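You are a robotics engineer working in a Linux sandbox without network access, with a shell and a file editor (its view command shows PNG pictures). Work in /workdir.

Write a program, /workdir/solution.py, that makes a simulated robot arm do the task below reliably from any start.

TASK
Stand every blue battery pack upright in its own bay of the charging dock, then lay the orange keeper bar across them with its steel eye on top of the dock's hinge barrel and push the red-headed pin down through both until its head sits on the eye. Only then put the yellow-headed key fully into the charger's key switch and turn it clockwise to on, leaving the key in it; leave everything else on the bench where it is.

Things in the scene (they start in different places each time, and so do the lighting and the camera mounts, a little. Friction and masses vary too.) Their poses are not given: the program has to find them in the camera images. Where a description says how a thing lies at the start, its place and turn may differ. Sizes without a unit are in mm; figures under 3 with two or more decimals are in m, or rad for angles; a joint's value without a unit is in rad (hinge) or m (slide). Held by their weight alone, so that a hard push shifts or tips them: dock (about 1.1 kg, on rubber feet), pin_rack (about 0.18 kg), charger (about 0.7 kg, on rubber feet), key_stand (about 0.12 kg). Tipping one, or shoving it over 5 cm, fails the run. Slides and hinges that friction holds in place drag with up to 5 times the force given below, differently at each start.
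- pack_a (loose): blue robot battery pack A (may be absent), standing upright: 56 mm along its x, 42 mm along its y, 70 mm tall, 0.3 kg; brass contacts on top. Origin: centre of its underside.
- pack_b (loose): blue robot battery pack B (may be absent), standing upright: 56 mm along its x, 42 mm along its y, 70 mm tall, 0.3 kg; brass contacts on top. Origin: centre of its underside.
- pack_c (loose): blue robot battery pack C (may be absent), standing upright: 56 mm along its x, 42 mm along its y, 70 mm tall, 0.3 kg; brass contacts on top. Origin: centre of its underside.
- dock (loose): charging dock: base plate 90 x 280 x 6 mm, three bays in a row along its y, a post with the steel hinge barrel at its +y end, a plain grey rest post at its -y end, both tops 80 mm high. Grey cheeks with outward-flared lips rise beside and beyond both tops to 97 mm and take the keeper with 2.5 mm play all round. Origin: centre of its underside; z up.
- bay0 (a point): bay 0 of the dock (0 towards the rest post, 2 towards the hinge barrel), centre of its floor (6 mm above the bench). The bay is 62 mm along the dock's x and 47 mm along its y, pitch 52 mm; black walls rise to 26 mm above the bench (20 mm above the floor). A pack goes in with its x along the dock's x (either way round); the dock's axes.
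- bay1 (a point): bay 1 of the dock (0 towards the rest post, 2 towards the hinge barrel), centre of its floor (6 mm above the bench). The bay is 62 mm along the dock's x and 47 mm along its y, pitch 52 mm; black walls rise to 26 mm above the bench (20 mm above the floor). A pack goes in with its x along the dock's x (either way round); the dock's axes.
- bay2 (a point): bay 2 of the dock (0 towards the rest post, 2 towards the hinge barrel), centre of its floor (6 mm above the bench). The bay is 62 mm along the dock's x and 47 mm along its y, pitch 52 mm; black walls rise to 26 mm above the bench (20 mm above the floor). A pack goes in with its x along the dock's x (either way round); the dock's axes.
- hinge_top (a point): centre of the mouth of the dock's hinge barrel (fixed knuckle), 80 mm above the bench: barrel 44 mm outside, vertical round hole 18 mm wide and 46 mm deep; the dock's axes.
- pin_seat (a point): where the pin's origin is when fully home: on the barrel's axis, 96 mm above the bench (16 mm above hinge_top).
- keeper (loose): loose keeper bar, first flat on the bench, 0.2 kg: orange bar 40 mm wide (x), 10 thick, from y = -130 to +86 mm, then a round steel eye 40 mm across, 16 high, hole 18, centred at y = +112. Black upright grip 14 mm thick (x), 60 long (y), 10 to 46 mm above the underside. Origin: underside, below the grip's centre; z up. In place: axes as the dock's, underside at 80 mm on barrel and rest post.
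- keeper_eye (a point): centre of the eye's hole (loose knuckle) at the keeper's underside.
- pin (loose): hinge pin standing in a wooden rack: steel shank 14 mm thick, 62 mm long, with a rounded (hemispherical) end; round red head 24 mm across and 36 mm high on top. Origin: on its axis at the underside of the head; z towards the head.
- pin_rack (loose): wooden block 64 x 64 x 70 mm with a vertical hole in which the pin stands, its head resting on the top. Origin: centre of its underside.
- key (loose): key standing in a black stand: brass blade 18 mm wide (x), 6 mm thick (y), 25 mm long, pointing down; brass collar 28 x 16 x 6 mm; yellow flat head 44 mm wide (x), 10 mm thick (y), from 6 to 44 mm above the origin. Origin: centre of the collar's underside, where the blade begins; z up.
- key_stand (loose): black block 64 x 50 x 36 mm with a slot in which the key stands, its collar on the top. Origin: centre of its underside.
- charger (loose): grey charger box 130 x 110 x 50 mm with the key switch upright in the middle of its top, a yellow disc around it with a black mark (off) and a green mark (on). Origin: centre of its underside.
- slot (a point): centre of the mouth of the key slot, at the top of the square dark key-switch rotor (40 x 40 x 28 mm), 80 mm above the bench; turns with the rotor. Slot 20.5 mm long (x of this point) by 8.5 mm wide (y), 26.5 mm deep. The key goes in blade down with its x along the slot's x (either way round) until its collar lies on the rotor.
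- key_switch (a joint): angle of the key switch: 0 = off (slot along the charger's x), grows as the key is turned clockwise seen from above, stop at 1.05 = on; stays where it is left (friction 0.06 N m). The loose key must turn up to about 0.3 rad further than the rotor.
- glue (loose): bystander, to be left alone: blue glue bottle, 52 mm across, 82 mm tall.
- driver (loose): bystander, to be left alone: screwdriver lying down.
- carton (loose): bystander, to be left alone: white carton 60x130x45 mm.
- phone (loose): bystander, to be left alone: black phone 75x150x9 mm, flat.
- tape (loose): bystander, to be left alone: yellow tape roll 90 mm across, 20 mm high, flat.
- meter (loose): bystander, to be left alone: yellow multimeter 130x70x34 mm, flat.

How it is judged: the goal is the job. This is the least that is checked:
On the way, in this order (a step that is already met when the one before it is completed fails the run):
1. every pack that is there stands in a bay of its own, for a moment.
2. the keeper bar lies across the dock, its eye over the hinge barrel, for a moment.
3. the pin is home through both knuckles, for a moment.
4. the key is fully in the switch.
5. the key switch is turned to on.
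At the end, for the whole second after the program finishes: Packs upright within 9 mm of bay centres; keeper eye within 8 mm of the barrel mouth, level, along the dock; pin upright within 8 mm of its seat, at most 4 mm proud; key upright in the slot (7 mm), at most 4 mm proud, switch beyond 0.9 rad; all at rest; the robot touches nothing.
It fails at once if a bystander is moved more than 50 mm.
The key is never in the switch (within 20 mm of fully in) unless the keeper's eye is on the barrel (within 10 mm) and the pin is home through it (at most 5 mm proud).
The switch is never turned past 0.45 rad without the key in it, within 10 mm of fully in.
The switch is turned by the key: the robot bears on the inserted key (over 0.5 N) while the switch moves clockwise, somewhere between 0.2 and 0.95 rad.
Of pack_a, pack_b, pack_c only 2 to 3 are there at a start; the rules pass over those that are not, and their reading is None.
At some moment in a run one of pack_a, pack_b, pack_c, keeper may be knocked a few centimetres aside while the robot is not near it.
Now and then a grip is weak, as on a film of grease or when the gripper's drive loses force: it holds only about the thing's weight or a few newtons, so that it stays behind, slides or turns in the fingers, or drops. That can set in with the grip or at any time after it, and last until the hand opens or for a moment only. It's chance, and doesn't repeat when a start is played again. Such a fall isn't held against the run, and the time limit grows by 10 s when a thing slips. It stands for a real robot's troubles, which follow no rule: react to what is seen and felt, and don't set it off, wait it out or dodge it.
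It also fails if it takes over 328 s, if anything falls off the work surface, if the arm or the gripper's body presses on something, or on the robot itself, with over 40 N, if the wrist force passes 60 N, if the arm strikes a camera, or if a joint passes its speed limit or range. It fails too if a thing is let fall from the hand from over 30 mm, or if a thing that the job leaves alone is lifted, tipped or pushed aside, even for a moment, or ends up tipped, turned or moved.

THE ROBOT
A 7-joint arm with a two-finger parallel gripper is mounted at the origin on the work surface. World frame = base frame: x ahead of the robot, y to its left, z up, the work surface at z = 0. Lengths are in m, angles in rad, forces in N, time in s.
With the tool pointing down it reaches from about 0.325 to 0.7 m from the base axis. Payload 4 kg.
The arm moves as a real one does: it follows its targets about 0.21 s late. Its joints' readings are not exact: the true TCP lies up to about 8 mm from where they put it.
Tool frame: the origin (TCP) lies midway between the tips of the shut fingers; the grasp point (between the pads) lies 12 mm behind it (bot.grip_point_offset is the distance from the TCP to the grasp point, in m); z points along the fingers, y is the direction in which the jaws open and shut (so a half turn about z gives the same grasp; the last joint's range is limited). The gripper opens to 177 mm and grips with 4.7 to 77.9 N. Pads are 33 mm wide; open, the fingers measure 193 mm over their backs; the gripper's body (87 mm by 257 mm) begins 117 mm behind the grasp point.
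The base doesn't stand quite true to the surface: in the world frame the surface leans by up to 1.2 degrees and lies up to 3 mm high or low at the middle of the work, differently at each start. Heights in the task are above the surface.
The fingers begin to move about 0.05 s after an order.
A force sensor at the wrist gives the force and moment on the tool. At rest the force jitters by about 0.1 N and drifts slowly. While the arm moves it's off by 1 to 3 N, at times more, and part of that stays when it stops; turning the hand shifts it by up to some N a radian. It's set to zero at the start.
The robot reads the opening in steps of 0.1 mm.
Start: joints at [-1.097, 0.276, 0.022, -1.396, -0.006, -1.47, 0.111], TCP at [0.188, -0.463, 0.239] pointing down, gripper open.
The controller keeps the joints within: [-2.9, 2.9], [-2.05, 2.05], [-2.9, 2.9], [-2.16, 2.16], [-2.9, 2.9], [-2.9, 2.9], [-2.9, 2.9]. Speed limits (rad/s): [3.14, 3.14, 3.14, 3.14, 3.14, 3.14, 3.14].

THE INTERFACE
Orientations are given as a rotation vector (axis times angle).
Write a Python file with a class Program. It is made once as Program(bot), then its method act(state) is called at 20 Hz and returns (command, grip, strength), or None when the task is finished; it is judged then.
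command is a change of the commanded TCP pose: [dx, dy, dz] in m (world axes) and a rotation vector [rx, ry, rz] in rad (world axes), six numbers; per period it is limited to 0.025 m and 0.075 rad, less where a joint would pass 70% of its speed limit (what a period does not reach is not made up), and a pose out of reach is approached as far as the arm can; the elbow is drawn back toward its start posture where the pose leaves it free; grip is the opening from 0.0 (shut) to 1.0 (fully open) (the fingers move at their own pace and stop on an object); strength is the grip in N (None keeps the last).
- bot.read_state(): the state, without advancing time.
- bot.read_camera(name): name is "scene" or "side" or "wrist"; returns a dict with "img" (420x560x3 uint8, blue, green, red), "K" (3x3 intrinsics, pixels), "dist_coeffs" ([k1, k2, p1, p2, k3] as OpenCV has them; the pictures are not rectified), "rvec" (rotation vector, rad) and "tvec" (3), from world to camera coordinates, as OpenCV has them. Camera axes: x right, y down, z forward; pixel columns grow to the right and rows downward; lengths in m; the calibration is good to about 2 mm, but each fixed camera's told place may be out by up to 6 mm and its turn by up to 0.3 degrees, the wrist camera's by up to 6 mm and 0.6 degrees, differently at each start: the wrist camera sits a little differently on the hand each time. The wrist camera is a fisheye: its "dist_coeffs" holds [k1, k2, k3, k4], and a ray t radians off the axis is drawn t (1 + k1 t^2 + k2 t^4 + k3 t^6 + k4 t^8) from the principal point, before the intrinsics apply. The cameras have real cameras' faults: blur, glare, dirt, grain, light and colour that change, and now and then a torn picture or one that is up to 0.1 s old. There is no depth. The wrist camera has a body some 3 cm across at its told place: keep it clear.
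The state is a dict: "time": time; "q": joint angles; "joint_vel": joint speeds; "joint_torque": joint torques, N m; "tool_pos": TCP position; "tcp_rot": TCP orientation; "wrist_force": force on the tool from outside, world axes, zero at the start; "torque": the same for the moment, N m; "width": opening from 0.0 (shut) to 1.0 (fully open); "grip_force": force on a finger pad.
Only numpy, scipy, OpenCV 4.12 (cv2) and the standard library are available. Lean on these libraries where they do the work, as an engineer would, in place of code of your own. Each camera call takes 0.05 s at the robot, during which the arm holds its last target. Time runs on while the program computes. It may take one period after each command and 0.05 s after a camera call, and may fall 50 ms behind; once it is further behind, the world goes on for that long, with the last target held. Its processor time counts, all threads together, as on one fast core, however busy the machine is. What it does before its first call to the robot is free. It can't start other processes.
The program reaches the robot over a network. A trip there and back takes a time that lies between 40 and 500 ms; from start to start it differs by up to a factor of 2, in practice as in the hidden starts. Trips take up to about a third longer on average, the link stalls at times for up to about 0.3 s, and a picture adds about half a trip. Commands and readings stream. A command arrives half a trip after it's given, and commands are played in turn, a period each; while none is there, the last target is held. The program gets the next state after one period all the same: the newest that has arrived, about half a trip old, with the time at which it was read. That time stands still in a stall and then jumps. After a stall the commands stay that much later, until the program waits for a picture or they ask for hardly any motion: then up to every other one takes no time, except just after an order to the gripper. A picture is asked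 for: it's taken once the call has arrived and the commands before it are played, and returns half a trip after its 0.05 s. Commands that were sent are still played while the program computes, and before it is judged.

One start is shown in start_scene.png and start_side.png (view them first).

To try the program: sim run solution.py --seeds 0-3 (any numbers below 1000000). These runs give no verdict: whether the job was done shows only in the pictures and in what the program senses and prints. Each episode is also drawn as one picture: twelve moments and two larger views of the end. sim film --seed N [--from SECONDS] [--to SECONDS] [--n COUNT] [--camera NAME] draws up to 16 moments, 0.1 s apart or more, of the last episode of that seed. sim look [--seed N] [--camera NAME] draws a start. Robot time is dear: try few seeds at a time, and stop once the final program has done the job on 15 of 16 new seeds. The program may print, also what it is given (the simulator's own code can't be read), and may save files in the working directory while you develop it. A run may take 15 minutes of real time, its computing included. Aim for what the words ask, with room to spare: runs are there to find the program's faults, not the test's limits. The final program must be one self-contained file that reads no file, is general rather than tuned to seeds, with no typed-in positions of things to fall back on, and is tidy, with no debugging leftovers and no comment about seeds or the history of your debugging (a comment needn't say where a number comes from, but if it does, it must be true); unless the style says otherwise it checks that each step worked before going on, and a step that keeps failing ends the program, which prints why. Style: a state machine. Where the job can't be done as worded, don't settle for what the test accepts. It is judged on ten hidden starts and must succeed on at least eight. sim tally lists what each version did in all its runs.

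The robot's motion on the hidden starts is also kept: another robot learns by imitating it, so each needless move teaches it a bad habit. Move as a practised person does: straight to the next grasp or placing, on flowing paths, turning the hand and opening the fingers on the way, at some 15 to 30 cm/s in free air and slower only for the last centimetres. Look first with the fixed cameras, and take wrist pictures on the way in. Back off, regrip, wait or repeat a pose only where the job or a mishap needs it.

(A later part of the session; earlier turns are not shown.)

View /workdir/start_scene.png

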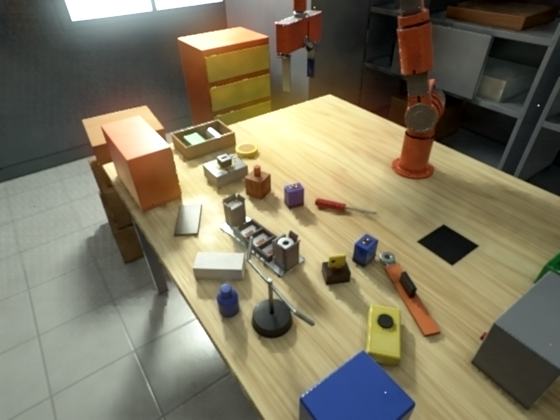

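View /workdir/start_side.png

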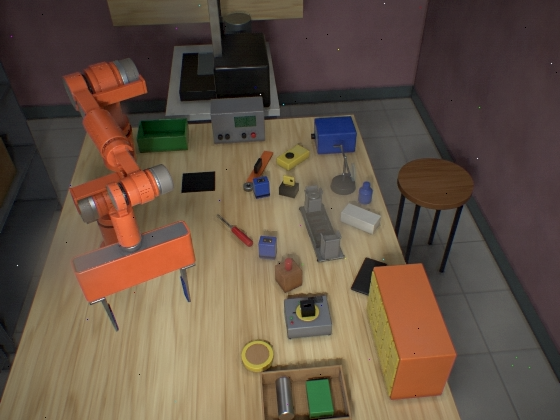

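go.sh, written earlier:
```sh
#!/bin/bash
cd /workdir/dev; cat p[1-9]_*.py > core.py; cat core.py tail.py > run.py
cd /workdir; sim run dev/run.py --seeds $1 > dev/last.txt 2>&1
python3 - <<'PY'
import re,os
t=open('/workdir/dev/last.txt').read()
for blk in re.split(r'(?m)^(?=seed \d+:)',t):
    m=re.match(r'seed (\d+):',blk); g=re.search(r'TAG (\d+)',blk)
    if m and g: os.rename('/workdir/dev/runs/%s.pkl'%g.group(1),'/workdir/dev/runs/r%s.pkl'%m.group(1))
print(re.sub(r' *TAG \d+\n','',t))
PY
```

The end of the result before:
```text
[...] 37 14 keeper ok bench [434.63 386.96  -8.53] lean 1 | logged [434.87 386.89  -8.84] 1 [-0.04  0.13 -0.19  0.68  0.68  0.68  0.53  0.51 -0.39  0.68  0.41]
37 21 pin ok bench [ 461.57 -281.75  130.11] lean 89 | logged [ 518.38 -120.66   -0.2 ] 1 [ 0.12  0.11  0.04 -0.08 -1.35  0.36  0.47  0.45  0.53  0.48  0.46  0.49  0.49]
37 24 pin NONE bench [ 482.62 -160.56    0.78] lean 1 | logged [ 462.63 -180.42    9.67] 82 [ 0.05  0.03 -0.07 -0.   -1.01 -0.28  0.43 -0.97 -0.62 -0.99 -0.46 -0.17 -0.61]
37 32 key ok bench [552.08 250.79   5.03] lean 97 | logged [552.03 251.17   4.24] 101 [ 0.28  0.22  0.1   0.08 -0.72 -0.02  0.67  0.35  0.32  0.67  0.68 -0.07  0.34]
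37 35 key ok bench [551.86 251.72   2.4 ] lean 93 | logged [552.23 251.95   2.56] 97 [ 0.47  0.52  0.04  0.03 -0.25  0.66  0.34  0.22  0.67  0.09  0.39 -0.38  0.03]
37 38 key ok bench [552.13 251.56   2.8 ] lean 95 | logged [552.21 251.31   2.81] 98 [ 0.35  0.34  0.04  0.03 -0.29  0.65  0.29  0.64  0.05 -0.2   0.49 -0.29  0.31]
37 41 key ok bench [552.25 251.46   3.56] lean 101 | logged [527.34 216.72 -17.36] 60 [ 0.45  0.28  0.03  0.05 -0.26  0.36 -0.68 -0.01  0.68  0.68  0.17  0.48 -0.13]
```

```bash
cd /workdir/dev; cat p[1-9]_*.py > ../solution.py; cd ..; python3 -m pyflakes solution.py; awk 'length>120{print FILENAME": "FNR}' solution.py; grep -n -i "seed\|debug\|open(\|todo" solution.py; sim run solution.py --seeds 120-125
```

```text
1117:    def open(self, opening):
1639:            yield from arm.open(max(arm.width + 10 * MM, grip.opening))
1677:        yield from arm.open(self.grip.opening)
1751:        yield from arm.open(max(arm.width, self.grip.width) + 16 * MM)
seed 120: ran (75.48 s, 3.1 s of it while the program computed)
  peaks (forces smoothed over 0.04 s; joint_speed as a share of its limit): {'wrist_N': 18.38, 'joint_speed': 0.5}
  printed:
     11.1 s: the pack is in place
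     16.1 s: the pack slipped out of the fingers
     17.7 s: the pack is found again
     27.1 s: the pack is in place
     36.2 s: the pack is in place
     46.4 s: the keeper is in place
     60.0 s: the pin is in place
     73.0 s: the key is in place
     74.0 s: done; the switch is at 1.05 rad
seed 121: ran (72.38 s, 3.13 s of it while the program computed)
  peaks (forces smoothed over 0.04 s; joint_speed as a share of its limit): {'wrist_N': 13.72, 'joint_speed': 0.34}
  printed:
     10.9 s: the pack is in place
     15.7 s: the pack slipped out of the fingers
     17.3 s: the pack is found again
     26.8 s: the pack is in place
     34.8 s: the pack is in place
     44.9 s: the keeper is in place
     57.4 s: the pin is in place
     70.0 s: the key is in place
     70.9 s: done; the switch is at 1.05 rad
seed 122: ran (61.29 s, 0.89 s of it while the program computed)
  peaks (forces smoothed over 0.04 s; joint_speed as a share of its limit): {'wrist_N': 29.2, 'joint_speed': 0.4}
  printed:
     10.7 s: the pack is in place
     19.4 s: the pack is in place
     24.7 s: the grip on the keeper gave way; setting it down
     36.0 s: the keeper is in place
     46.4 s: the pin is in place
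     58.8 s: the key is in place
     59.8 s: done; the switch is at 1.03 rad
seed 123: ran (62.81 s, 0.75 s of it while the program computed)
  peaks (forces smoothed over 0.04 s; joint_speed as a share of its limit): {'wrist_N': 15.43, 'joint_speed': 0.51}
  printed:
     10.8 s: the pack is in place
     19.0 s: the pack is in place
     27.8 s: the pack is in place
     38.2 s: the keeper is in place
     47.9 s: the pin is in place
     60.3 s: the key is in place
     61.2 s: done; the switch is at 1.05 rad
seed 124: ran (65.96 s, 2.21 s of it while the program computed)
  peaks (forces smoothed over 0.04 s; joint_speed as a share of its limit): {'wrist_N': 21.19, 'joint_speed': 0.53}
  printed:
     10.1 s: the pack is in place
     18.1 s: the pack is in place
     27.4 s: the pack is in place
     30.6 s: the keeper is not where it was
     31.5 s: the keeper is found again
     41.8 s: the keeper is in place
     51.9 s: the pin is in place
     63.5 s: the key is in place
     64.5 s: done; the switch is at 1.04 rad
seed 125: ran (65.52 s, 0.82 s of it while the program computed)
  peaks (forces smoothed over 0.04 s; joint_speed as a share of its limit): {'wrist_N': 16.24, 'joint_speed': 0.5}
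  printed:
     10.3 s: the pack is in place
     19.1 s: the pack is in place
     28.2 s: the pack is in place
     38.8 s: the keeper is in place
     50.7 s: the pin is in place
     63.1 s: the key is in place
     64.0 s: done; the switch is at 1.04 rad
seed 120 drawn, picture: /workdir/pics/film_73_120.png
seed 121 drawn, picture: /workdir/pics/film_73_121.png
seed 122 drawn, picture: /workdir/pics/film_73_122.png
seed 123 drawn, picture: /workdir/pics/film_73_123.png
seed 124 drawn, picture: /workdir/pics/film_73_124.png
seed 125 drawn, picture: /workdir/pics/film_73_125.png
6 run
```

```bash
cd /workdir; sim film --seed 120 --from 14.6 --to 16.4 --n 8 --camera side; cp $(ls -t pics/part* | head -1) dev/a.png; sim film --seed 121 --from 14.2 --to 16 --n 8 --camera side;  cp $(ls -t pics/part* | head -1) dev/b.png; python3 -c "
import cv2,numpy as np
R=[]
for f in 'ab':
    im=cv2.imread('dev/%s.png'%f); print(im.shape); h=im.shape[0]//2; w=im.shape[1]//4
    R.append(np.hstack([cv2.resize(im[r*h+h//5:r*h+h*7//10,c*w+w*3//10:c*w+w*6//10],None,fx=2.7,fy=2.7,interpolation=cv2.INTER_CUBIC) for r in (0,1) for c in range(4)]))
cv2.imwrite('dev/v.png',np.vstack(R))"; sim tally | tail -3
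```

View /workdir/dev/v.png

```text
picture: /workdir/pics/part_3_120.png
picture: /workdir/pics/part_4_121.png
(900, 1200, 3)
(900, 1200, 3)
version 10, solution.py: 11 runs, on seeds 100-110; peak wrist force 30 N, highest fall 0 mm, largest shift of a thing to be left alone 7 mm
version 11, dev/run.py: 1 runs, on seeds 110; peak wrist force 17 N, highest fall 0 mm, largest shift of a thing to be left alone 1 mm
version 12, solution.py as it stands: 6 runs, on seeds 120-125; peak wrist force 29 N, highest fall 1 mm, largest shift of a thing to be left alone 1 mm
```

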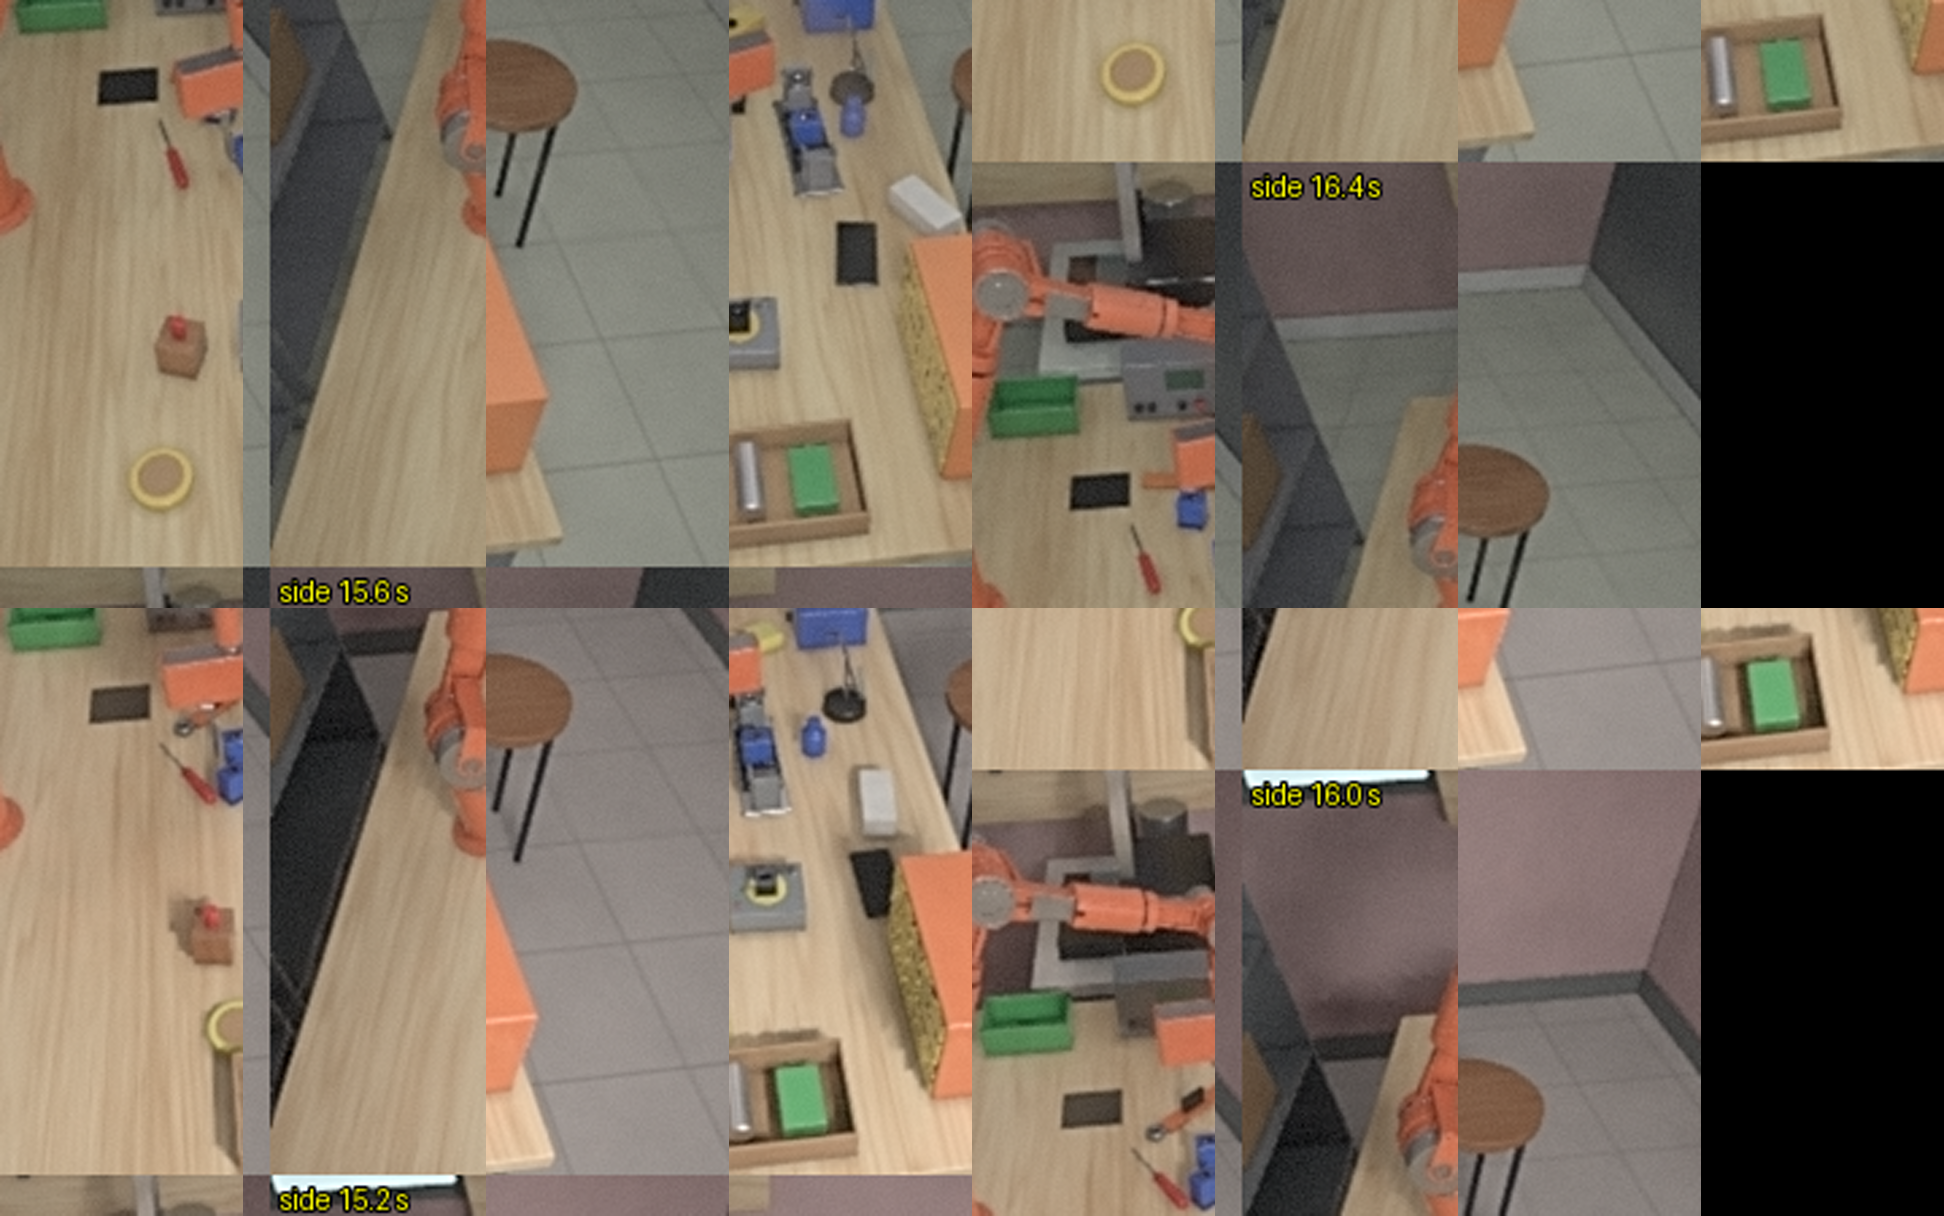

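```bash
cd /workdir; python3 -c "
import cv2,numpy as np
R=[]
for f in 'ab':
    im=cv2.imread('dev/%s.png'%f); h,w=300,400
    R.append(np.hstack([cv2.resize(im[r*h+80:r*h+200,c*w+160:c*w+260],None,fx=2.4,fy=2.4,interpolation=cv2.INTER_CUBIC) for r in range(3) for c in range(3)][:8]))
cv2.imwrite('dev/v.png',np.vstack(R))"
```

View /workdir/dev/v.png

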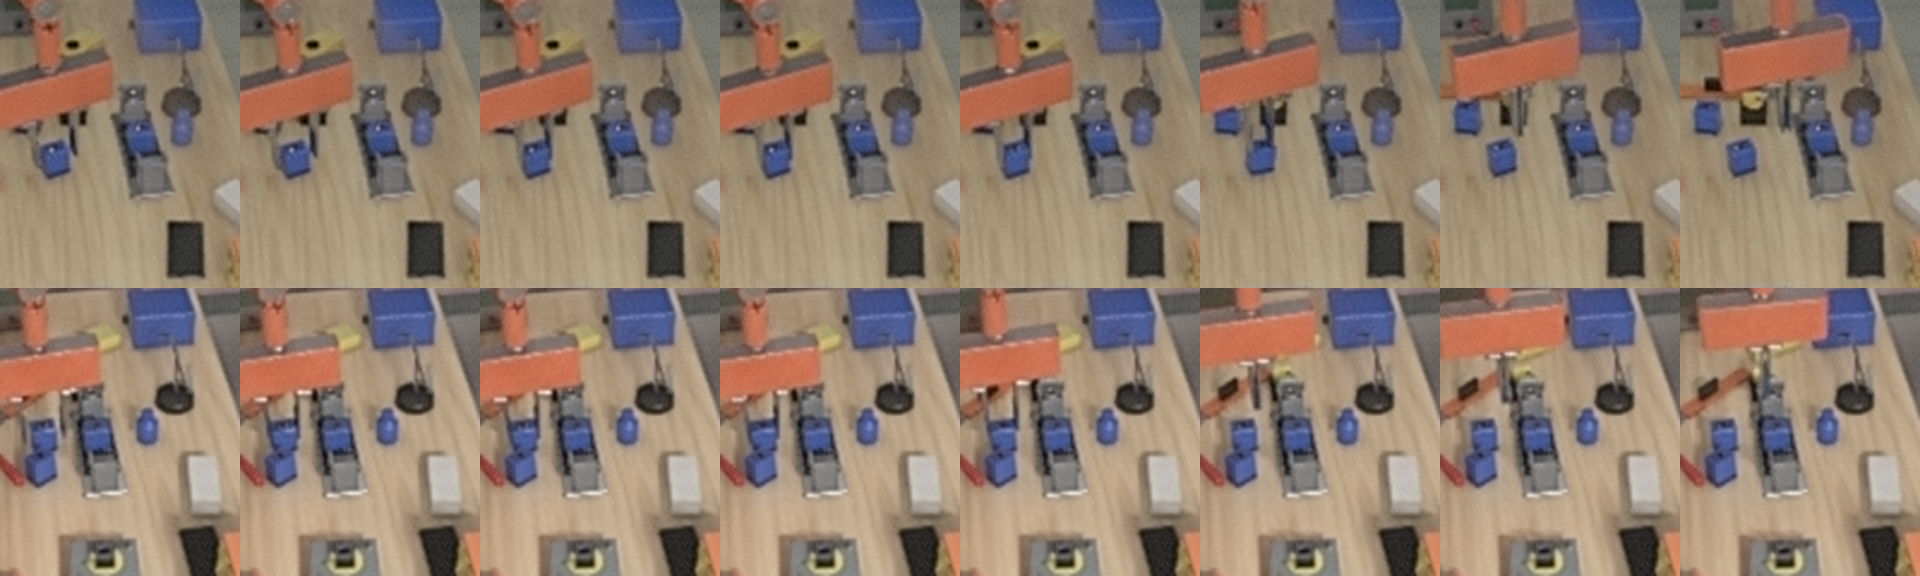

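```bash
cd /workdir; sim run solution.py --seeds 126-130 | grep -v "pack is in place"
```

```bash
cd /workdir; sim run solution.py --seeds 131-135 | grep -v "pack is in place"
```

```text
seed 126: ran (57.19 s, 0.81 s of it while the program computed)
  peaks (forces smoothed over 0.04 s; joint_speed as a share of its limit): {'wrist_N': 15.36, 'joint_speed': 0.49}
  printed:
     29.8 s: the keeper is in place
     41.9 s: the pin is in place
     54.7 s: the key is in place
     55.7 s: done; the switch is at 1.05 rad
seed 127: ran (55.42 s, 0.78 s of it while the program computed)
  peaks (forces smoothed over 0.04 s; joint_speed as a share of its limit): {'wrist_N': 14.5, 'joint_speed': 0.31}
  printed:
     30.0 s: the keeper is in place
     40.5 s: the pin is in place
     53.0 s: the key is in place
     53.9 s: done; the switch is at 1.05 rad
seed 128: ran (57.23 s, 0.88 s of it while the program computed)
  peaks (forces smoothed over 0.04 s; joint_speed as a share of its limit): {'wrist_N': 30.91, 'joint_speed': 0.52}
  printed:
      5.7 s: the grip on the pack gave way; setting it down
     33.1 s: the keeper is in place
     43.4 s: the pin is in place
     54.9 s: the key is in place
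     55.8 s: done; the switch is at 1.05 rad
seed 129: ran (67.26 s, 0.72 s of it while the program computed)
  peaks (forces smoothed over 0.04 s; joint_speed as a share of its limit): {'wrist_N': 17.9, 'joint_speed': 0.52}
  printed:
     41.5 s: the keeper is in place
     52.0 s: the pin is in place
     64.8 s: the key is in place
     65.8 s: done; the switch is at 1.04 rad
seed 130: ran (54.65 s, 0.72 s of it while the program computed)
  peaks (forces smoothed over 0.04 s; joint_speed as a share of its limit): {'wrist_N': 16.78, 'joint_speed': 0.35}
  printed:
     28.0 s: the keeper is in place
     39.8 s: the pin is in place
     52.2 s: the key is in place
     53.2 s: done; the switch is at 1.05 rad
seed 126 drawn, picture: /workdir/pics/film_78_126.png
seed 127 drawn, picture: /workdir/pics/film_78_127.png
seed 128 drawn, picture: /workdir/pics/film_78_128.png
seed 129 drawn, picture: /workdir/pics/film_78_129.png
seed 130 drawn, picture: /workdir/pics/film_78_130.png
5 run
```

```text
seed 131: ran (62.25 s, 1.08 s of it while the program computed)
  peaks (forces smoothed over 0.04 s; joint_speed as a share of its limit): {'wrist_N': 14.94, 'joint_speed': 0.49}
  printed:
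     29.5 s: the keeper is in place
     41.6 s: the pin is in place
     54.1 s: the key is in place
     59.8 s: the key is in place
     60.8 s: done; the switch is at 1.04 rad
seed 132: ran (59.93 s, 0.68 s of it while the program computed)
  peaks (forces smoothed over 0.04 s; joint_speed as a share of its limit): {'wrist_N': 13.46, 'joint_speed': 0.37}
  printed:
     36.2 s: the keeper is in place
     45.7 s: the pin is in place
     57.5 s: the key is in place
     58.5 s: done; the switch is at 1.05 rad
seed 133: ran (56.43 s, 0.72 s of it while the program computed)
  peaks (forces smoothed over 0.04 s; joint_speed as a share of its limit): {'wrist_N': 22.68, 'joint_speed': 0.31}
  printed:
     30.8 s: the keeper is in place
     41.5 s: the pin is in place
     54.0 s: the key is in place
     54.9 s: done; the switch is at 1.05 rad
seed 134: ran (54.04 s, 1.07 s of it while the program computed)
  peaks (forces smoothed over 0.04 s; joint_speed as a share of its limit): {'wrist_N': 25.27, 'joint_speed': 0.5}
  printed:
     29.8 s: the keeper is in place
     39.9 s: the pin is in place
     51.6 s: the key is in place
     52.6 s: done; the switch is at 1.05 rad
seed 135: ran (58.99 s, 1.37 s of it while the program computed)
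  peaks (forces smoothed over 0.04 s; joint_speed as a share of its limit): {'wrist_N': 16.82, 'joint_speed': 0.45}
  printed:
     33.7 s: the keeper is in place
     44.2 s: the pin is in place
     56.5 s: the key is in place
     57.5 s: done; the switch is at 1.03 rad
seed 131 drawn, picture: /workdir/pics/film_83_131.png
seed 132 drawn, picture: /workdir/pics/film_83_132.png
seed 133 drawn, picture: /workdir/pics/film_83_133.png
seed 134 drawn, picture: /workdir/pics/film_83_134.png
seed 135 drawn, picture: /workdir/pics/film_83_135.png
5 run
```

```bash
cd /workdir; for s in $(seq 120 135); do sim film --seed $s --from 300 --n 1 --camera scene >/dev/null 2>&1; cp $(ls -t pics/part*_$s.png | head -1) dev/e_$s.png; done; python3 -c "
import cv2,numpy as np
R=[]
for s in range(120,136):
    im=cv2.imread('dev/e_%d.png'%s); o=cv2.resize(im[130:370,170:500],None,fx=1.6,fy=1.6,interpolation=cv2.INTER_CUBIC); o[:22,:130]=cv2.resize(im[:16,:95],(130,22)); cv2.putText(o,str(s),(5,50),0,.8,(255,0,0),2); R.append(o)
cv2.imwrite('dev/v.png',np.vstack([np.hstack(R[i:i+4]) for i in range(0,16,4)]))"; sim film --seed 131 --from 51.5 --to 60.5 --n 12 --camera wrist; cp $(ls -t pics/part* | head -1) dev/v1.png; sim tally
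```

View /workdir/dev/v.png

View /workdir/dev/v1.png

```text
picture: /workdir/pics/part_21_131.png
version 1, dev/probe.py: 1 runs, on seeds 0; peak wrist force 1 N, highest fall 0 mm, largest shift of a thing to be left alone 0 mm
version 2, dev/probe2.py: 1 runs, on seeds 0; peak wrist force 20 N, highest fall 0 mm, largest shift of a thing to be left alone 4 mm
version 3, dev/probe3.py: 24 runs, on seeds 1-24; peak wrist force 1 N, highest fall 0 mm, largest shift of a thing to be left alone 0 mm
version 4, dev/run.py: 1 runs, on seeds 1; peak wrist force 20 N, highest fall 0 mm, largest shift of a thing to be left alone 2 mm
version 5, dev/run.py: 8 runs, on seeds 2-9; peak wrist force 25 N, highest fall 0 mm, largest shift of a thing to be left alone 2 mm
version 6, dev/run.py: 4 runs, on seeds 3-5,15; peak wrist force 27 N, highest fall 0 mm, largest shift of a thing to be left alone 2 mm
version 7, dev/run.py: 4 runs, on seeds 30-33; peak wrist force 60 N, highest fall 47 mm, largest shift of a thing to be left alone 31 mm
version 8, dev/run.py: 4 runs, on seeds 34-37; peak wrist force 35 N, highest fall 101 mm, largest shift of a thing to be left alone 5 mm
version 9, dev/run.py: 8 runs, on seeds 40-47; peak wrist force 24 N, highest fall 0 mm, largest shift of a thing to be left alone 2 mm
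version 10, solution.py: 11 runs, on seeds 100-110; peak wrist force 30 N, highest fall 0 mm, largest shift of a thing to be left alone 7 mm
version 11, dev/run.py: 1 runs, on seeds 110; peak wrist force 17 N, highest fall 0 mm, largest shift of a thing to be left alone 1 mm
version 12, solution.py as it stands: 16 runs, on seeds 120-135; peak wrist force 31 N, highest fall 1 mm, largest shift of a thing to be left alone 2 mm
```

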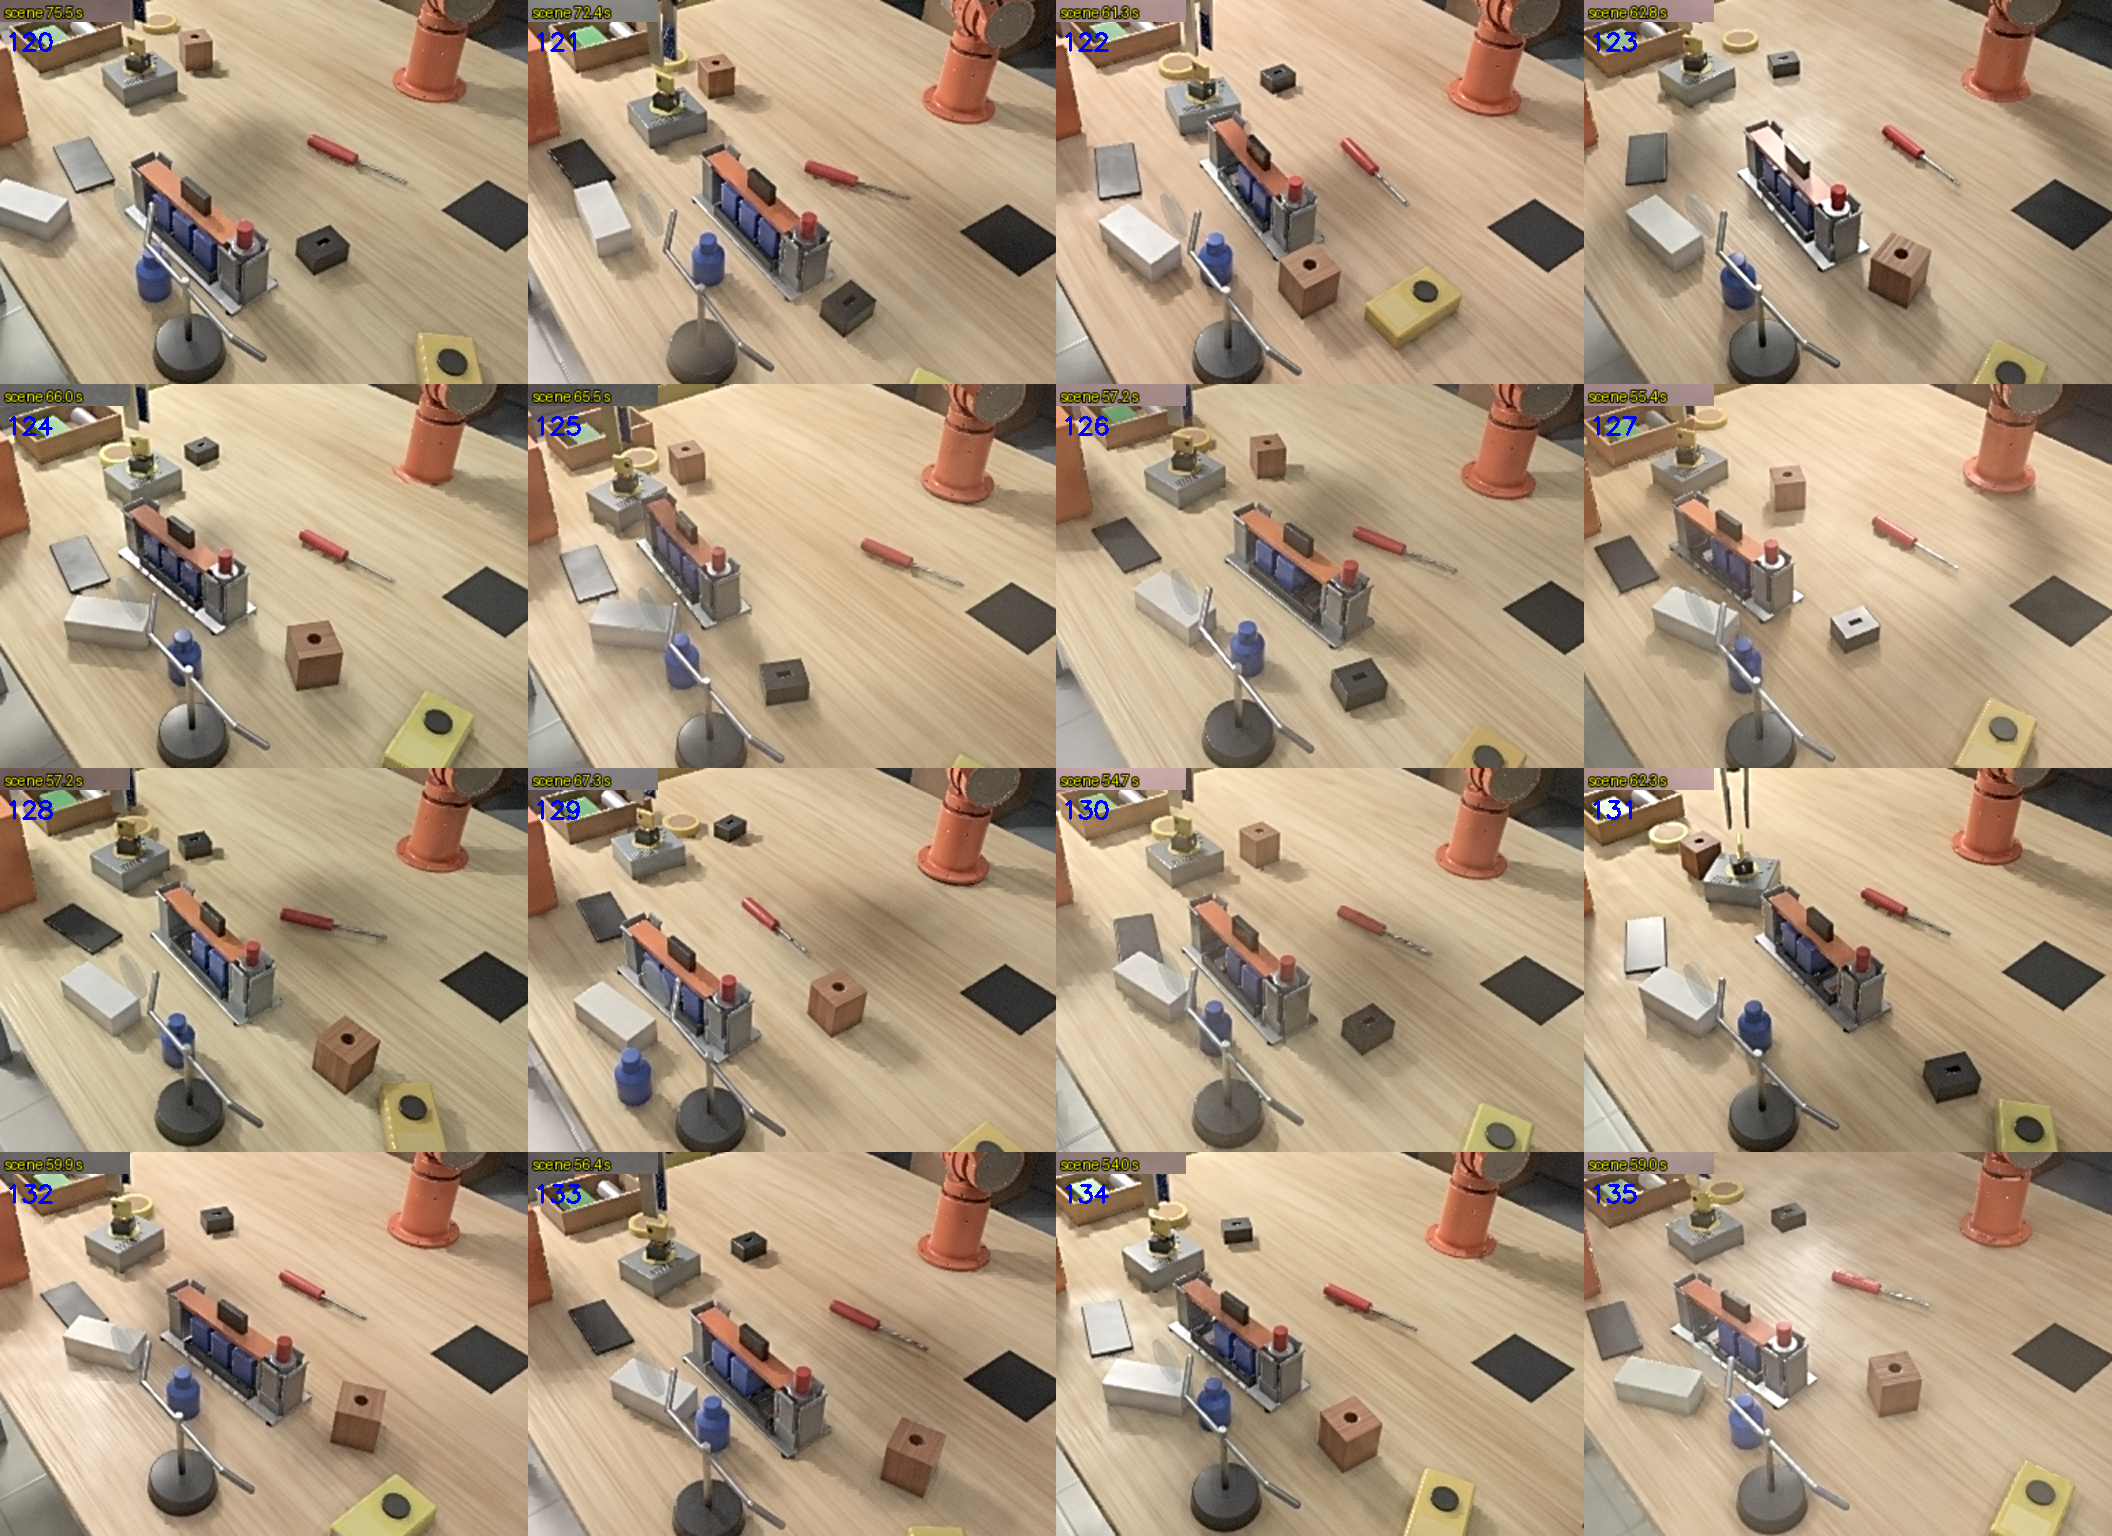

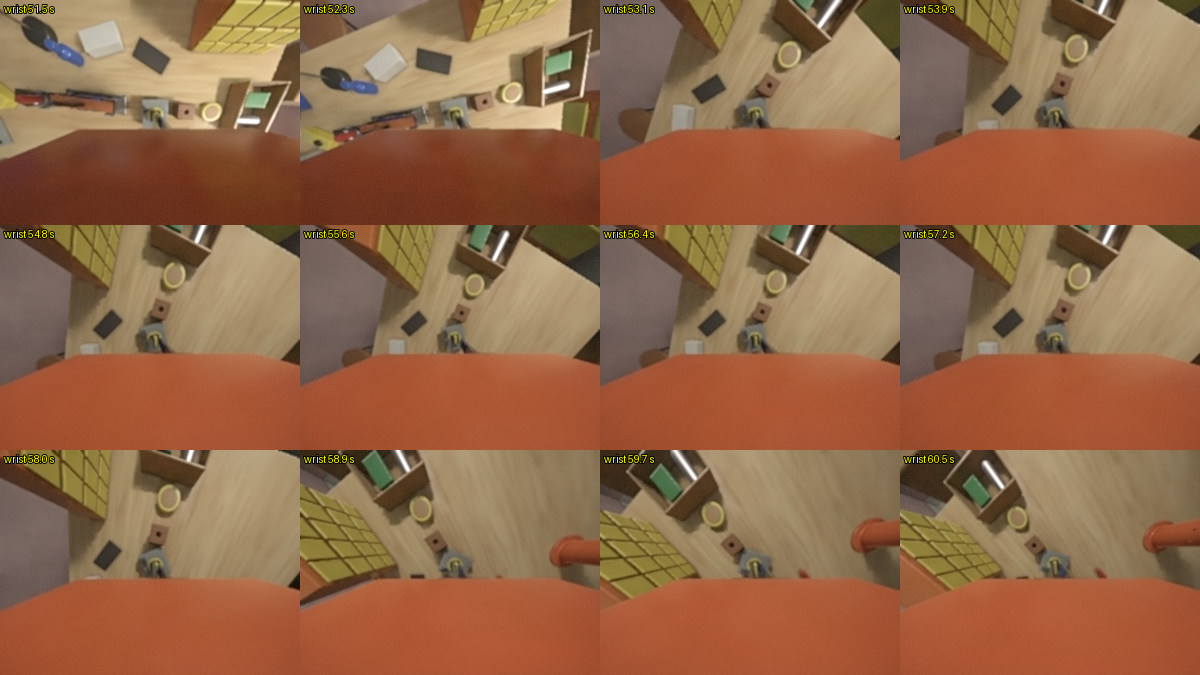

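```bash
cd /workdir; sim film --seed 131 --from 51.3 --to 60.5 --n 9 --camera side; cp $(ls -t pics/part* | head -1) dev/a.png;  python3 -c "
import cv2,numpy as np
im=cv2.imread('dev/a.png'); h,w=300,400
cv2.imwrite('dev/v1.png',np.hstack([cv2.resize(im[r*h+165:r*h+245,c*w+180:c*w+250],None,fx=3.2,fy=3.2,interpolation=cv2.INTER_CUBIC) for r in range(3) for c in range(3)]))"; cd dev; export OPENBLAS_NUM_THREADS=1; ./go.sh 131 | tail -8; python3 rep.py 131 | cut -c1-150 | tail -22
```

View /workdir/dev/v1.png

```text
picture: /workdir/pics/part_22_131.png
     23.4 s: the grip on the keeper gave way; setting it down
     33.7 s: the keeper is in place
     45.7 s: the pin is in place
     58.1 s: the key is in place
     59.1 s: done; the switch is at 1.04 rad
seed 131 drawn, picture: /workdir/pics/film_84_131.png
1 run

  41.5 >> align pin w=23.4
  42.1 look#14 hand:0.94 dock:0.90 keeper:1.00 stand:1.00 key:0.97 glue:0.88
  42.1 hold False 0.9588125347146949 [-0.15 -0.02 -0.31] [-0.23  0.01  0.01] shift [ 0.25 -1.17 -0.42]
  42.1 >> insert pin w=23.4
  45.1 >> release pin w=23.5
  45.7 look#15 hand:1.00 dock:0.82 keeper:0.96 stand:1.00 key:0.83 glue:0.73
  45.7 NOTE the pin is in place
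  45.7 >> approach key w=39.9
  48.2 look#16 hand:0.99 dock:0.78 stand:1.00 key:0.94
  48.2 >> grasp key w=34.0
  49.7 >> carry key w=9.9
  52.9 >> align key w=9.9
  53.5 look#17 hand:0.99 charger:0.98 rotor:0.98 dock:0.85 keeper:0.94 rack:0.97 pack:0.97 pack:0.88
  53.5 hold False 1.0 [-0.33  0.02  0.07] [-0.06 -0.34  0.02] shift [ 0.11  0.83 -0.79]
  53.5 >> insert key w=9.9
  55.3 >> turn key w=9.9
  57.6 >> release key w=9.8
  58.1 look#18 hand:0.86 charger:0.93 rack:1.00
  58.1 NOTE the key is in place
  58.1 >> finish key w=25.9
  59.1 NOTE done; the switch is at 1.04 rad
  59.1 >>  key w=26.0
```

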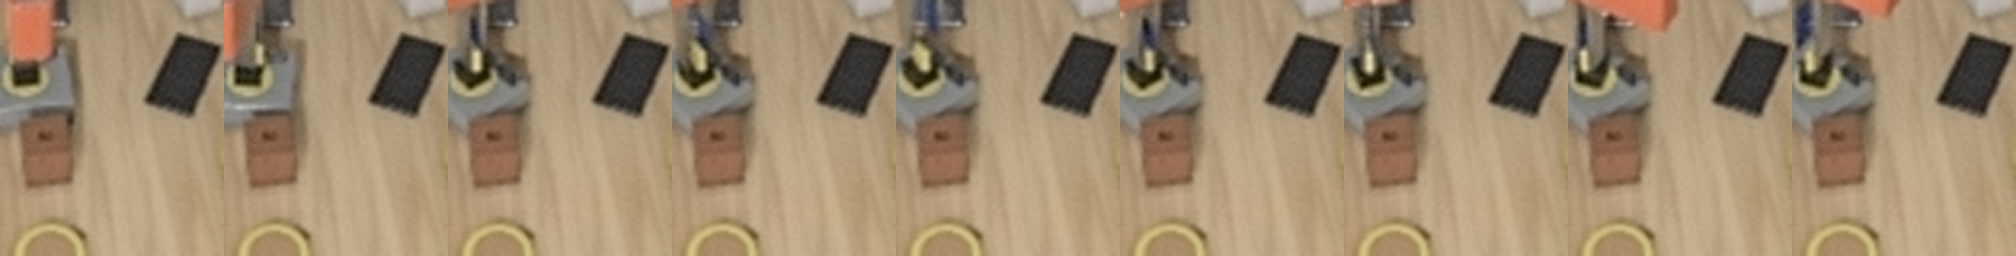

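```bash
cd /workdir/dev; export OPENBLAS_NUM_THREADS=1; python3 - <<'E'
from ed import sub
sub('p6_arm.py','''    def pushes(self, limit):''','''    def bear_down(self, path, force):
        """Builds up a downward force and keeps it up while following the poses."""
        up, depth, index, patience = self.world.bench.pose[:3, 2], 0.0, 0, 25
        while index < len(path):
            push = self.force @ up
            depth = np.clip(depth + 0.012 * MM * (force - push), -3 * MM, 6 * MM)
            yield self.step(pose(-up * depth) @ path[index])
            patience -= 1
            index += index > 0 or push > 0.4 * force or patience < 0

    def pushes(self, limit):''')
sub('p7_job.py','''        yield from arm.follow([axis @ pose(turn=-Z * rest * u) @ inverse(axis) @ start for u in eased(rest / 0.9, 12)])
        yield from arm.wait(6)
''','''        progress = np.r_[0, eased(rest / 0.9, 12), np.ones(6)]
        yield from arm.bear_down([axis @ pose(turn=-Z * rest * u) @ inverse(axis) @ start for u in progress], HOLD_DOWN)
''','TURNING_GRIP = 45\n','TURNING_GRIP = 45\nHOLD_DOWN = 15              # N on the key, so that the charger does not turn with a stiff switch\n')
E
./go.sh 131,43 | grep -v "in place"; python3 - <<'E'
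from lib import *
for s in (131,43):
    d=pickle.load(open('runs/r%d.pkl'%s,'rb')); L=d['log']; i=[l['where'] for l in L].index('turn')
    print(s,'Fz',' '.join('%.0f'%l['wrist_force'][2] for l in L[i-4:i+60:2])); print('  Mz',' '.join('%.2f'%l['torque'][2] for l in L[i-4:i+60:2]))
    print('  charger heading',[round(np.degrees(np.arctan2(T[1,0],T[0,0])),1) for p in d['pics'][-2:] for k,T,q in p['after']['things'] if k=='charger'],[round(q,2) for p in d['pics'][-2:] for k,T,q in p['after']['things'] if k=='charger'])
E
```

```text
seed 131: ran (65.52 s, 0.77 s of it while the program computed)
  peaks (forces smoothed over 0.04 s; joint_speed as a share of its limit): {'wrist_N': 26.95, 'joint_speed': 0.49}
  printed:
     14.4 s: the grip on the pack gave way; setting it down
     50.2 s: the grip on the key gave way; setting it down
     64.0 s: done; the switch is at 1.04 rad
seed 43: ran (60.26 s, 2.29 s of it while the program computed)
  peaks (forces smoothed over 0.04 s; joint_speed as a share of its limit): {'wrist_N': 21.28, 'joint_speed': 0.31}
  printed:
     58.7 s: done; the switch is at 1.04 rad
seed 43 drawn, picture: /workdir/pics/film_86_43.png
seed 131 drawn, picture: /workdir/pics/film_86_131.png
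2 run

131 Fz -1 7 14 21 22 16 12 10 8 8 5 1 4 4 6 7 8 8 9 11 11 12 12 13 12 19 20 20 -0 -0 -0 -1
  Mz -0.05 -0.06 -0.09 -0.07 -0.08 -0.07 -0.06 -0.06 -0.03 -0.04 -0.05 -0.03 0.16 0.16 0.16 0.17 0.18 0.18 0.18 0.19 0.20 0.19 0.19 0.18 0.19 0.19 0.18 0.18 -0.00 -0.00 0.00 -0.00
  charger heading [np.float64(1.8), np.float64(1.8)] [np.float64(1.0), np.float64(0.9)]
43 Fz -1 3 10 14 16 16 15 12 10 8 5 6 6 6 6 7 9 9 11 11 11 11 12 13 13 12 14 19 -0 -0 -0 -0
  Mz 0.01 0.01 0.00 0.00 0.01 -0.00 0.01 0.02 0.04 0.03 0.02 0.04 0.33 0.34 0.33 0.34 0.34 0.34 0.34 0.33 0.34 0.33 0.33 0.32 0.31 0.30 0.30 0.29 -0.01 -0.00 -0.00 0.01
  charger heading [np.float64(173.0), np.float64(173.0)] [np.float64(0.99), np.float64(0.92)]
```

```bash
cd /workdir/dev; export OPENBLAS_NUM_THREADS=1; python3 - <<'E'
from ed import sub
sub('p6_arm.py','''            depth = np.clip(depth + 0.012 * MM * (force - push), -3 * MM, 6 * MM)
''','''            lacking = np.clip(push, force, force + 12) - push
            lean_in = 0.15 * MM * (0 < index <= 10)     # the push slackens as the joints begin to move
            depth = np.clip(depth + 0.012 * MM * lacking + lean_in, -3 * MM, 7 * MM)
''','Builds up a downward force and keeps it up','Builds up at least this downward force and keeps it up')
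E
./go.sh 131,47 | grep -v "in place"; python3 - <<'E'
from lib import *
for s in (131,47):
    d=pickle.load(open('runs/r%d.pkl'%s,'rb')); L=d['log']; i=[l['where'] for l in L].index('turn')
    print(s,'Fz',' '.join('%.0f'%l['wrist_force'][2] for l in L[i-4:i+60:2])); print('  Mz',' '.join('%.2f'%l['torque'][2] for l in L[i-4:i+60:2])); print('  z',' '.join('%.1f'%(l['tool_pos'][2]*1e3) for l in L[i-4:i+64:4]))
    print('  charger heading',[round(np.degrees(np.arctan2(T[1,0],T[0,0])),1) for p in d['pics'][-2:] for k,T,q in p['after']['things'] if k=='charger'],[round(q,2) for p in d['pics'][-2:] for k,T,q in p['after']['things'] if k=='charger'])
E
```

```text
seed 131: ran (56.01 s, 0.6 s of it while the program computed)
  peaks (forces smoothed over 0.04 s; joint_speed as a share of its limit): {'wrist_N': 22.06, 'joint_speed': 0.48}
  printed:
     54.5 s: done; the switch is at 1.04 rad
seed 47: ran (55.4 s, 0.64 s of it while the program computed)
  peaks (forces smoothed over 0.04 s; joint_speed as a share of its limit): {'wrist_N': 23.33, 'joint_speed': 0.43}
  printed:
     53.9 s: done; the switch is at 1.04 rad
seed 47 drawn, picture: /workdir/pics/film_88_47.png
seed 131 drawn, picture: /workdir/pics/film_88_131.png
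2 run

131 Fz -1 8 17 22 22 16 12 12 11 12 9 8 10 11 12 12 12 13 13 13 14 14 15 15 14 20 21 20 -0 -1 -0 -1
  Mz -0.07 -0.06 -0.07 -0.07 -0.08 -0.07 -0.06 -0.06 -0.05 -0.05 -0.04 -0.03 0.16 0.16 0.16 0.17 0.18 0.18 0.18 0.18 0.20 0.19 0.19 0.18 0.18 0.19 0.18 0.18 -0.01 0.00 -0.00 0.00
  z 90.6 89.1 88.8 89.0 89.0 89.1 89.0 89.0 89.0 88.9 88.9 88.9 88.9 88.8 85.3 86.1 87.8
  charger heading [np.float64(1.9), np.float64(1.9)] [np.float64(0.92), np.float64(0.92)]
47 Fz -1 4 7 8 9 8 8 8 8 9 10 11 13 13 15 15 15 15 16 16 15 15 16 15 15 15 19 23 -1 -1 -1 -1
  Mz 0.06 0.06 0.05 0.05 0.05 0.05 0.06 0.07 0.07 0.07 0.07 0.18 0.33 0.34 0.33 0.32 0.33 0.31 0.30 0.30 0.30 0.29 0.29 0.28 0.28 0.26 0.25 0.26 -0.00 0.00 0.01 0.00
  z 91.9 90.8 90.8 90.8 90.8 90.8 90.7 90.6 90.6 90.6 90.5 90.5 90.5 90.5 85.2 86.9 88.8
  charger heading [np.float64(10.2), np.float64(10.2)] [np.float64(0.95), np.float64(0.94)]
```

```bash
cd /workdir/dev; cat p[1-9]_*.py > ../solution.py; cd ..; python3 -m pyflakes solution.py; awk 'length>120{print FILENAME": "FNR}' solution.py; sim run solution.py --seeds 140-145 | grep -v drawn
```

```bash
cd /workdir; sim run solution.py --seeds 146-150 | grep -v drawn
```

```text
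seed 140: ran (59.24 s, 2.27 s of it while the program computed)
  peaks (forces smoothed over 0.04 s; joint_speed as a share of its limit): {'wrist_N': 24.46, 'joint_speed': 0.45}
  printed:
     11.4 s: the pack is in place
     19.8 s: the pack is in place
     30.2 s: the keeper is in place
     44.1 s: the pin is in place
     56.8 s: the key is in place
     57.8 s: done; the switch is at 1.04 rad
seed 141: ran (60.61 s, 1.24 s of it while the program computed)
  peaks (forces smoothed over 0.04 s; joint_speed as a share of its limit): {'wrist_N': 33.74, 'joint_speed': 0.49}
  printed:
     10.6 s: the pack is in place
     19.1 s: the pack is in place
     23.5 s: the grip on the keeper gave way; setting it down
     33.4 s: the keeper is in place
     45.3 s: the pin is in place
     58.2 s: the key is in place
     59.1 s: done; the switch is at 1.05 rad
seed 142: ran (78.74 s, 6.71 s of it while the program computed)
  peaks (forces smoothed over 0.04 s; joint_speed as a share of its limit): {'wrist_N': 26.98, 'joint_speed': 0.5}
  printed:
     10.1 s: the pack is in place
     18.3 s: the pack is in place
     27.0 s: the pack is in place
     37.5 s: the keeper is in place
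     42.1 s: the grip on the pin gave way; setting it down
     52.9 s: the pin is in place
     61.5 s: the key has shifted in the fingers
     72.2 s: the key is found again
     72.2 s: the key seems to lie so that the hand cannot take it
    Giving up: the key is nowhere to be found where the hand could take it
seed 143: ran (54.98 s, 1.15 s of it while the program computed)
  peaks (forces smoothed over 0.04 s; joint_speed as a share of its limit): {'wrist_N': 21.1, 'joint_speed': 0.48}
  printed:
     10.8 s: the pack is in place
     19.6 s: the pack is in place
     30.1 s: the keeper is in place
     40.0 s: the pin is in place
     52.5 s: the key is in place
     53.5 s: done; the switch is at 1.04 rad
seed 144: ran (71.19 s, 1.27 s of it while the program computed)
  peaks (forces smoothed over 0.04 s; joint_speed as a share of its limit): {'wrist_N': 28.72, 'joint_speed': 0.31}
  printed:
     11.4 s: the pack is in place
     20.1 s: the pack is in place
     29.3 s: the pack is in place
     39.2 s: the keeper is in place
     44.2 s: the grip on the pin gave way; setting it down
     56.0 s: the pin is in place
     68.7 s: the key is in place
     69.7 s: done; the switch is at 1.05 rad
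seed 145: ran (58.13 s, 1.07 s of it while the program computed)
  peaks (forces smoothed over 0.04 s; joint_speed as a share of its limit): {'wrist_N': 22.73, 'joint_speed': 0.52}
  printed:
     10.6 s: the pack is in place
     19.8 s: the pack is in place
     31.1 s: the keeper is in place
     43.1 s: the pin is in place
     55.7 s: the key is in place
     56.6 s: done; the switch is at 1.04 rad
6 run
```

```text
seed 146: ran (60.43 s, 2.86 s of it while the program computed)
  peaks (forces smoothed over 0.04 s; joint_speed as a share of its limit): {'wrist_N': 21.07, 'joint_speed': 0.51}
  printed:
     11.0 s: the pack is in place
     20.0 s: the pack is in place
     29.7 s: the keeper is in place
     34.8 s: the pin slipped out of the fingers
     36.3 s: the pin is found again
     46.4 s: the pin is in place
     58.0 s: the key is in place
     59.0 s: done; the switch is at 1.03 rad
seed 147: ran (53.84 s, 0.83 s of it while the program computed)
  peaks (forces smoothed over 0.04 s; joint_speed as a share of its limit): {'wrist_N': 21.58, 'joint_speed': 0.5}
  printed:
     10.8 s: the pack is in place
     19.6 s: the pack is in place
     29.9 s: the keeper is in place
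     39.6 s: the pin is in place
     51.4 s: the key is in place
     52.4 s: done; the switch is at 1.04 rad
seed 148: ran (59.03 s, 1.2 s of it while the program computed)
  peaks (forces smoothed over 0.04 s; joint_speed as a share of its limit): {'wrist_N': 28.39, 'joint_speed': 0.49}
  printed:
     10.4 s: the pack is in place
     14.7 s: the grip on the pack gave way; setting it down
     23.6 s: the pack is in place
     34.9 s: the keeper is in place
     44.9 s: the pin is in place
     56.6 s: the key is in place
     57.5 s: done; the switch is at 1.03 rad
seed 149: ran (71.65 s, 4.84 s of it while the program computed)
  peaks (forces smoothed over 0.04 s; joint_speed as a share of its limit): {'wrist_N': 26.47, 'joint_speed': 0.43}
  printed:
     11.5 s: the pack is in place
     19.6 s: the pack is in place
     24.5 s: the pack slipped out of the fingers
     26.0 s: the pack is found again
     36.4 s: the pack is in place
     47.0 s: the keeper is in place
     57.7 s: the pin is in place
     69.2 s: the key is in place
     70.2 s: done; the switch is at 1.04 rad
seed 150: ran (56.91 s, 0.84 s of it while the program computed)
  peaks (forces smoothed over 0.04 s; joint_speed as a share of its limit): {'wrist_N': 21.56, 'joint_speed': 0.48}
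  printed:
     10.8 s: the pack is in place
     19.5 s: the pack is in place
     29.9 s: the keeper is in place
     41.7 s: the pin is in place
     54.5 s: the key is in place
     55.4 s: done; the switch is at 1.05 rad
5 run
```

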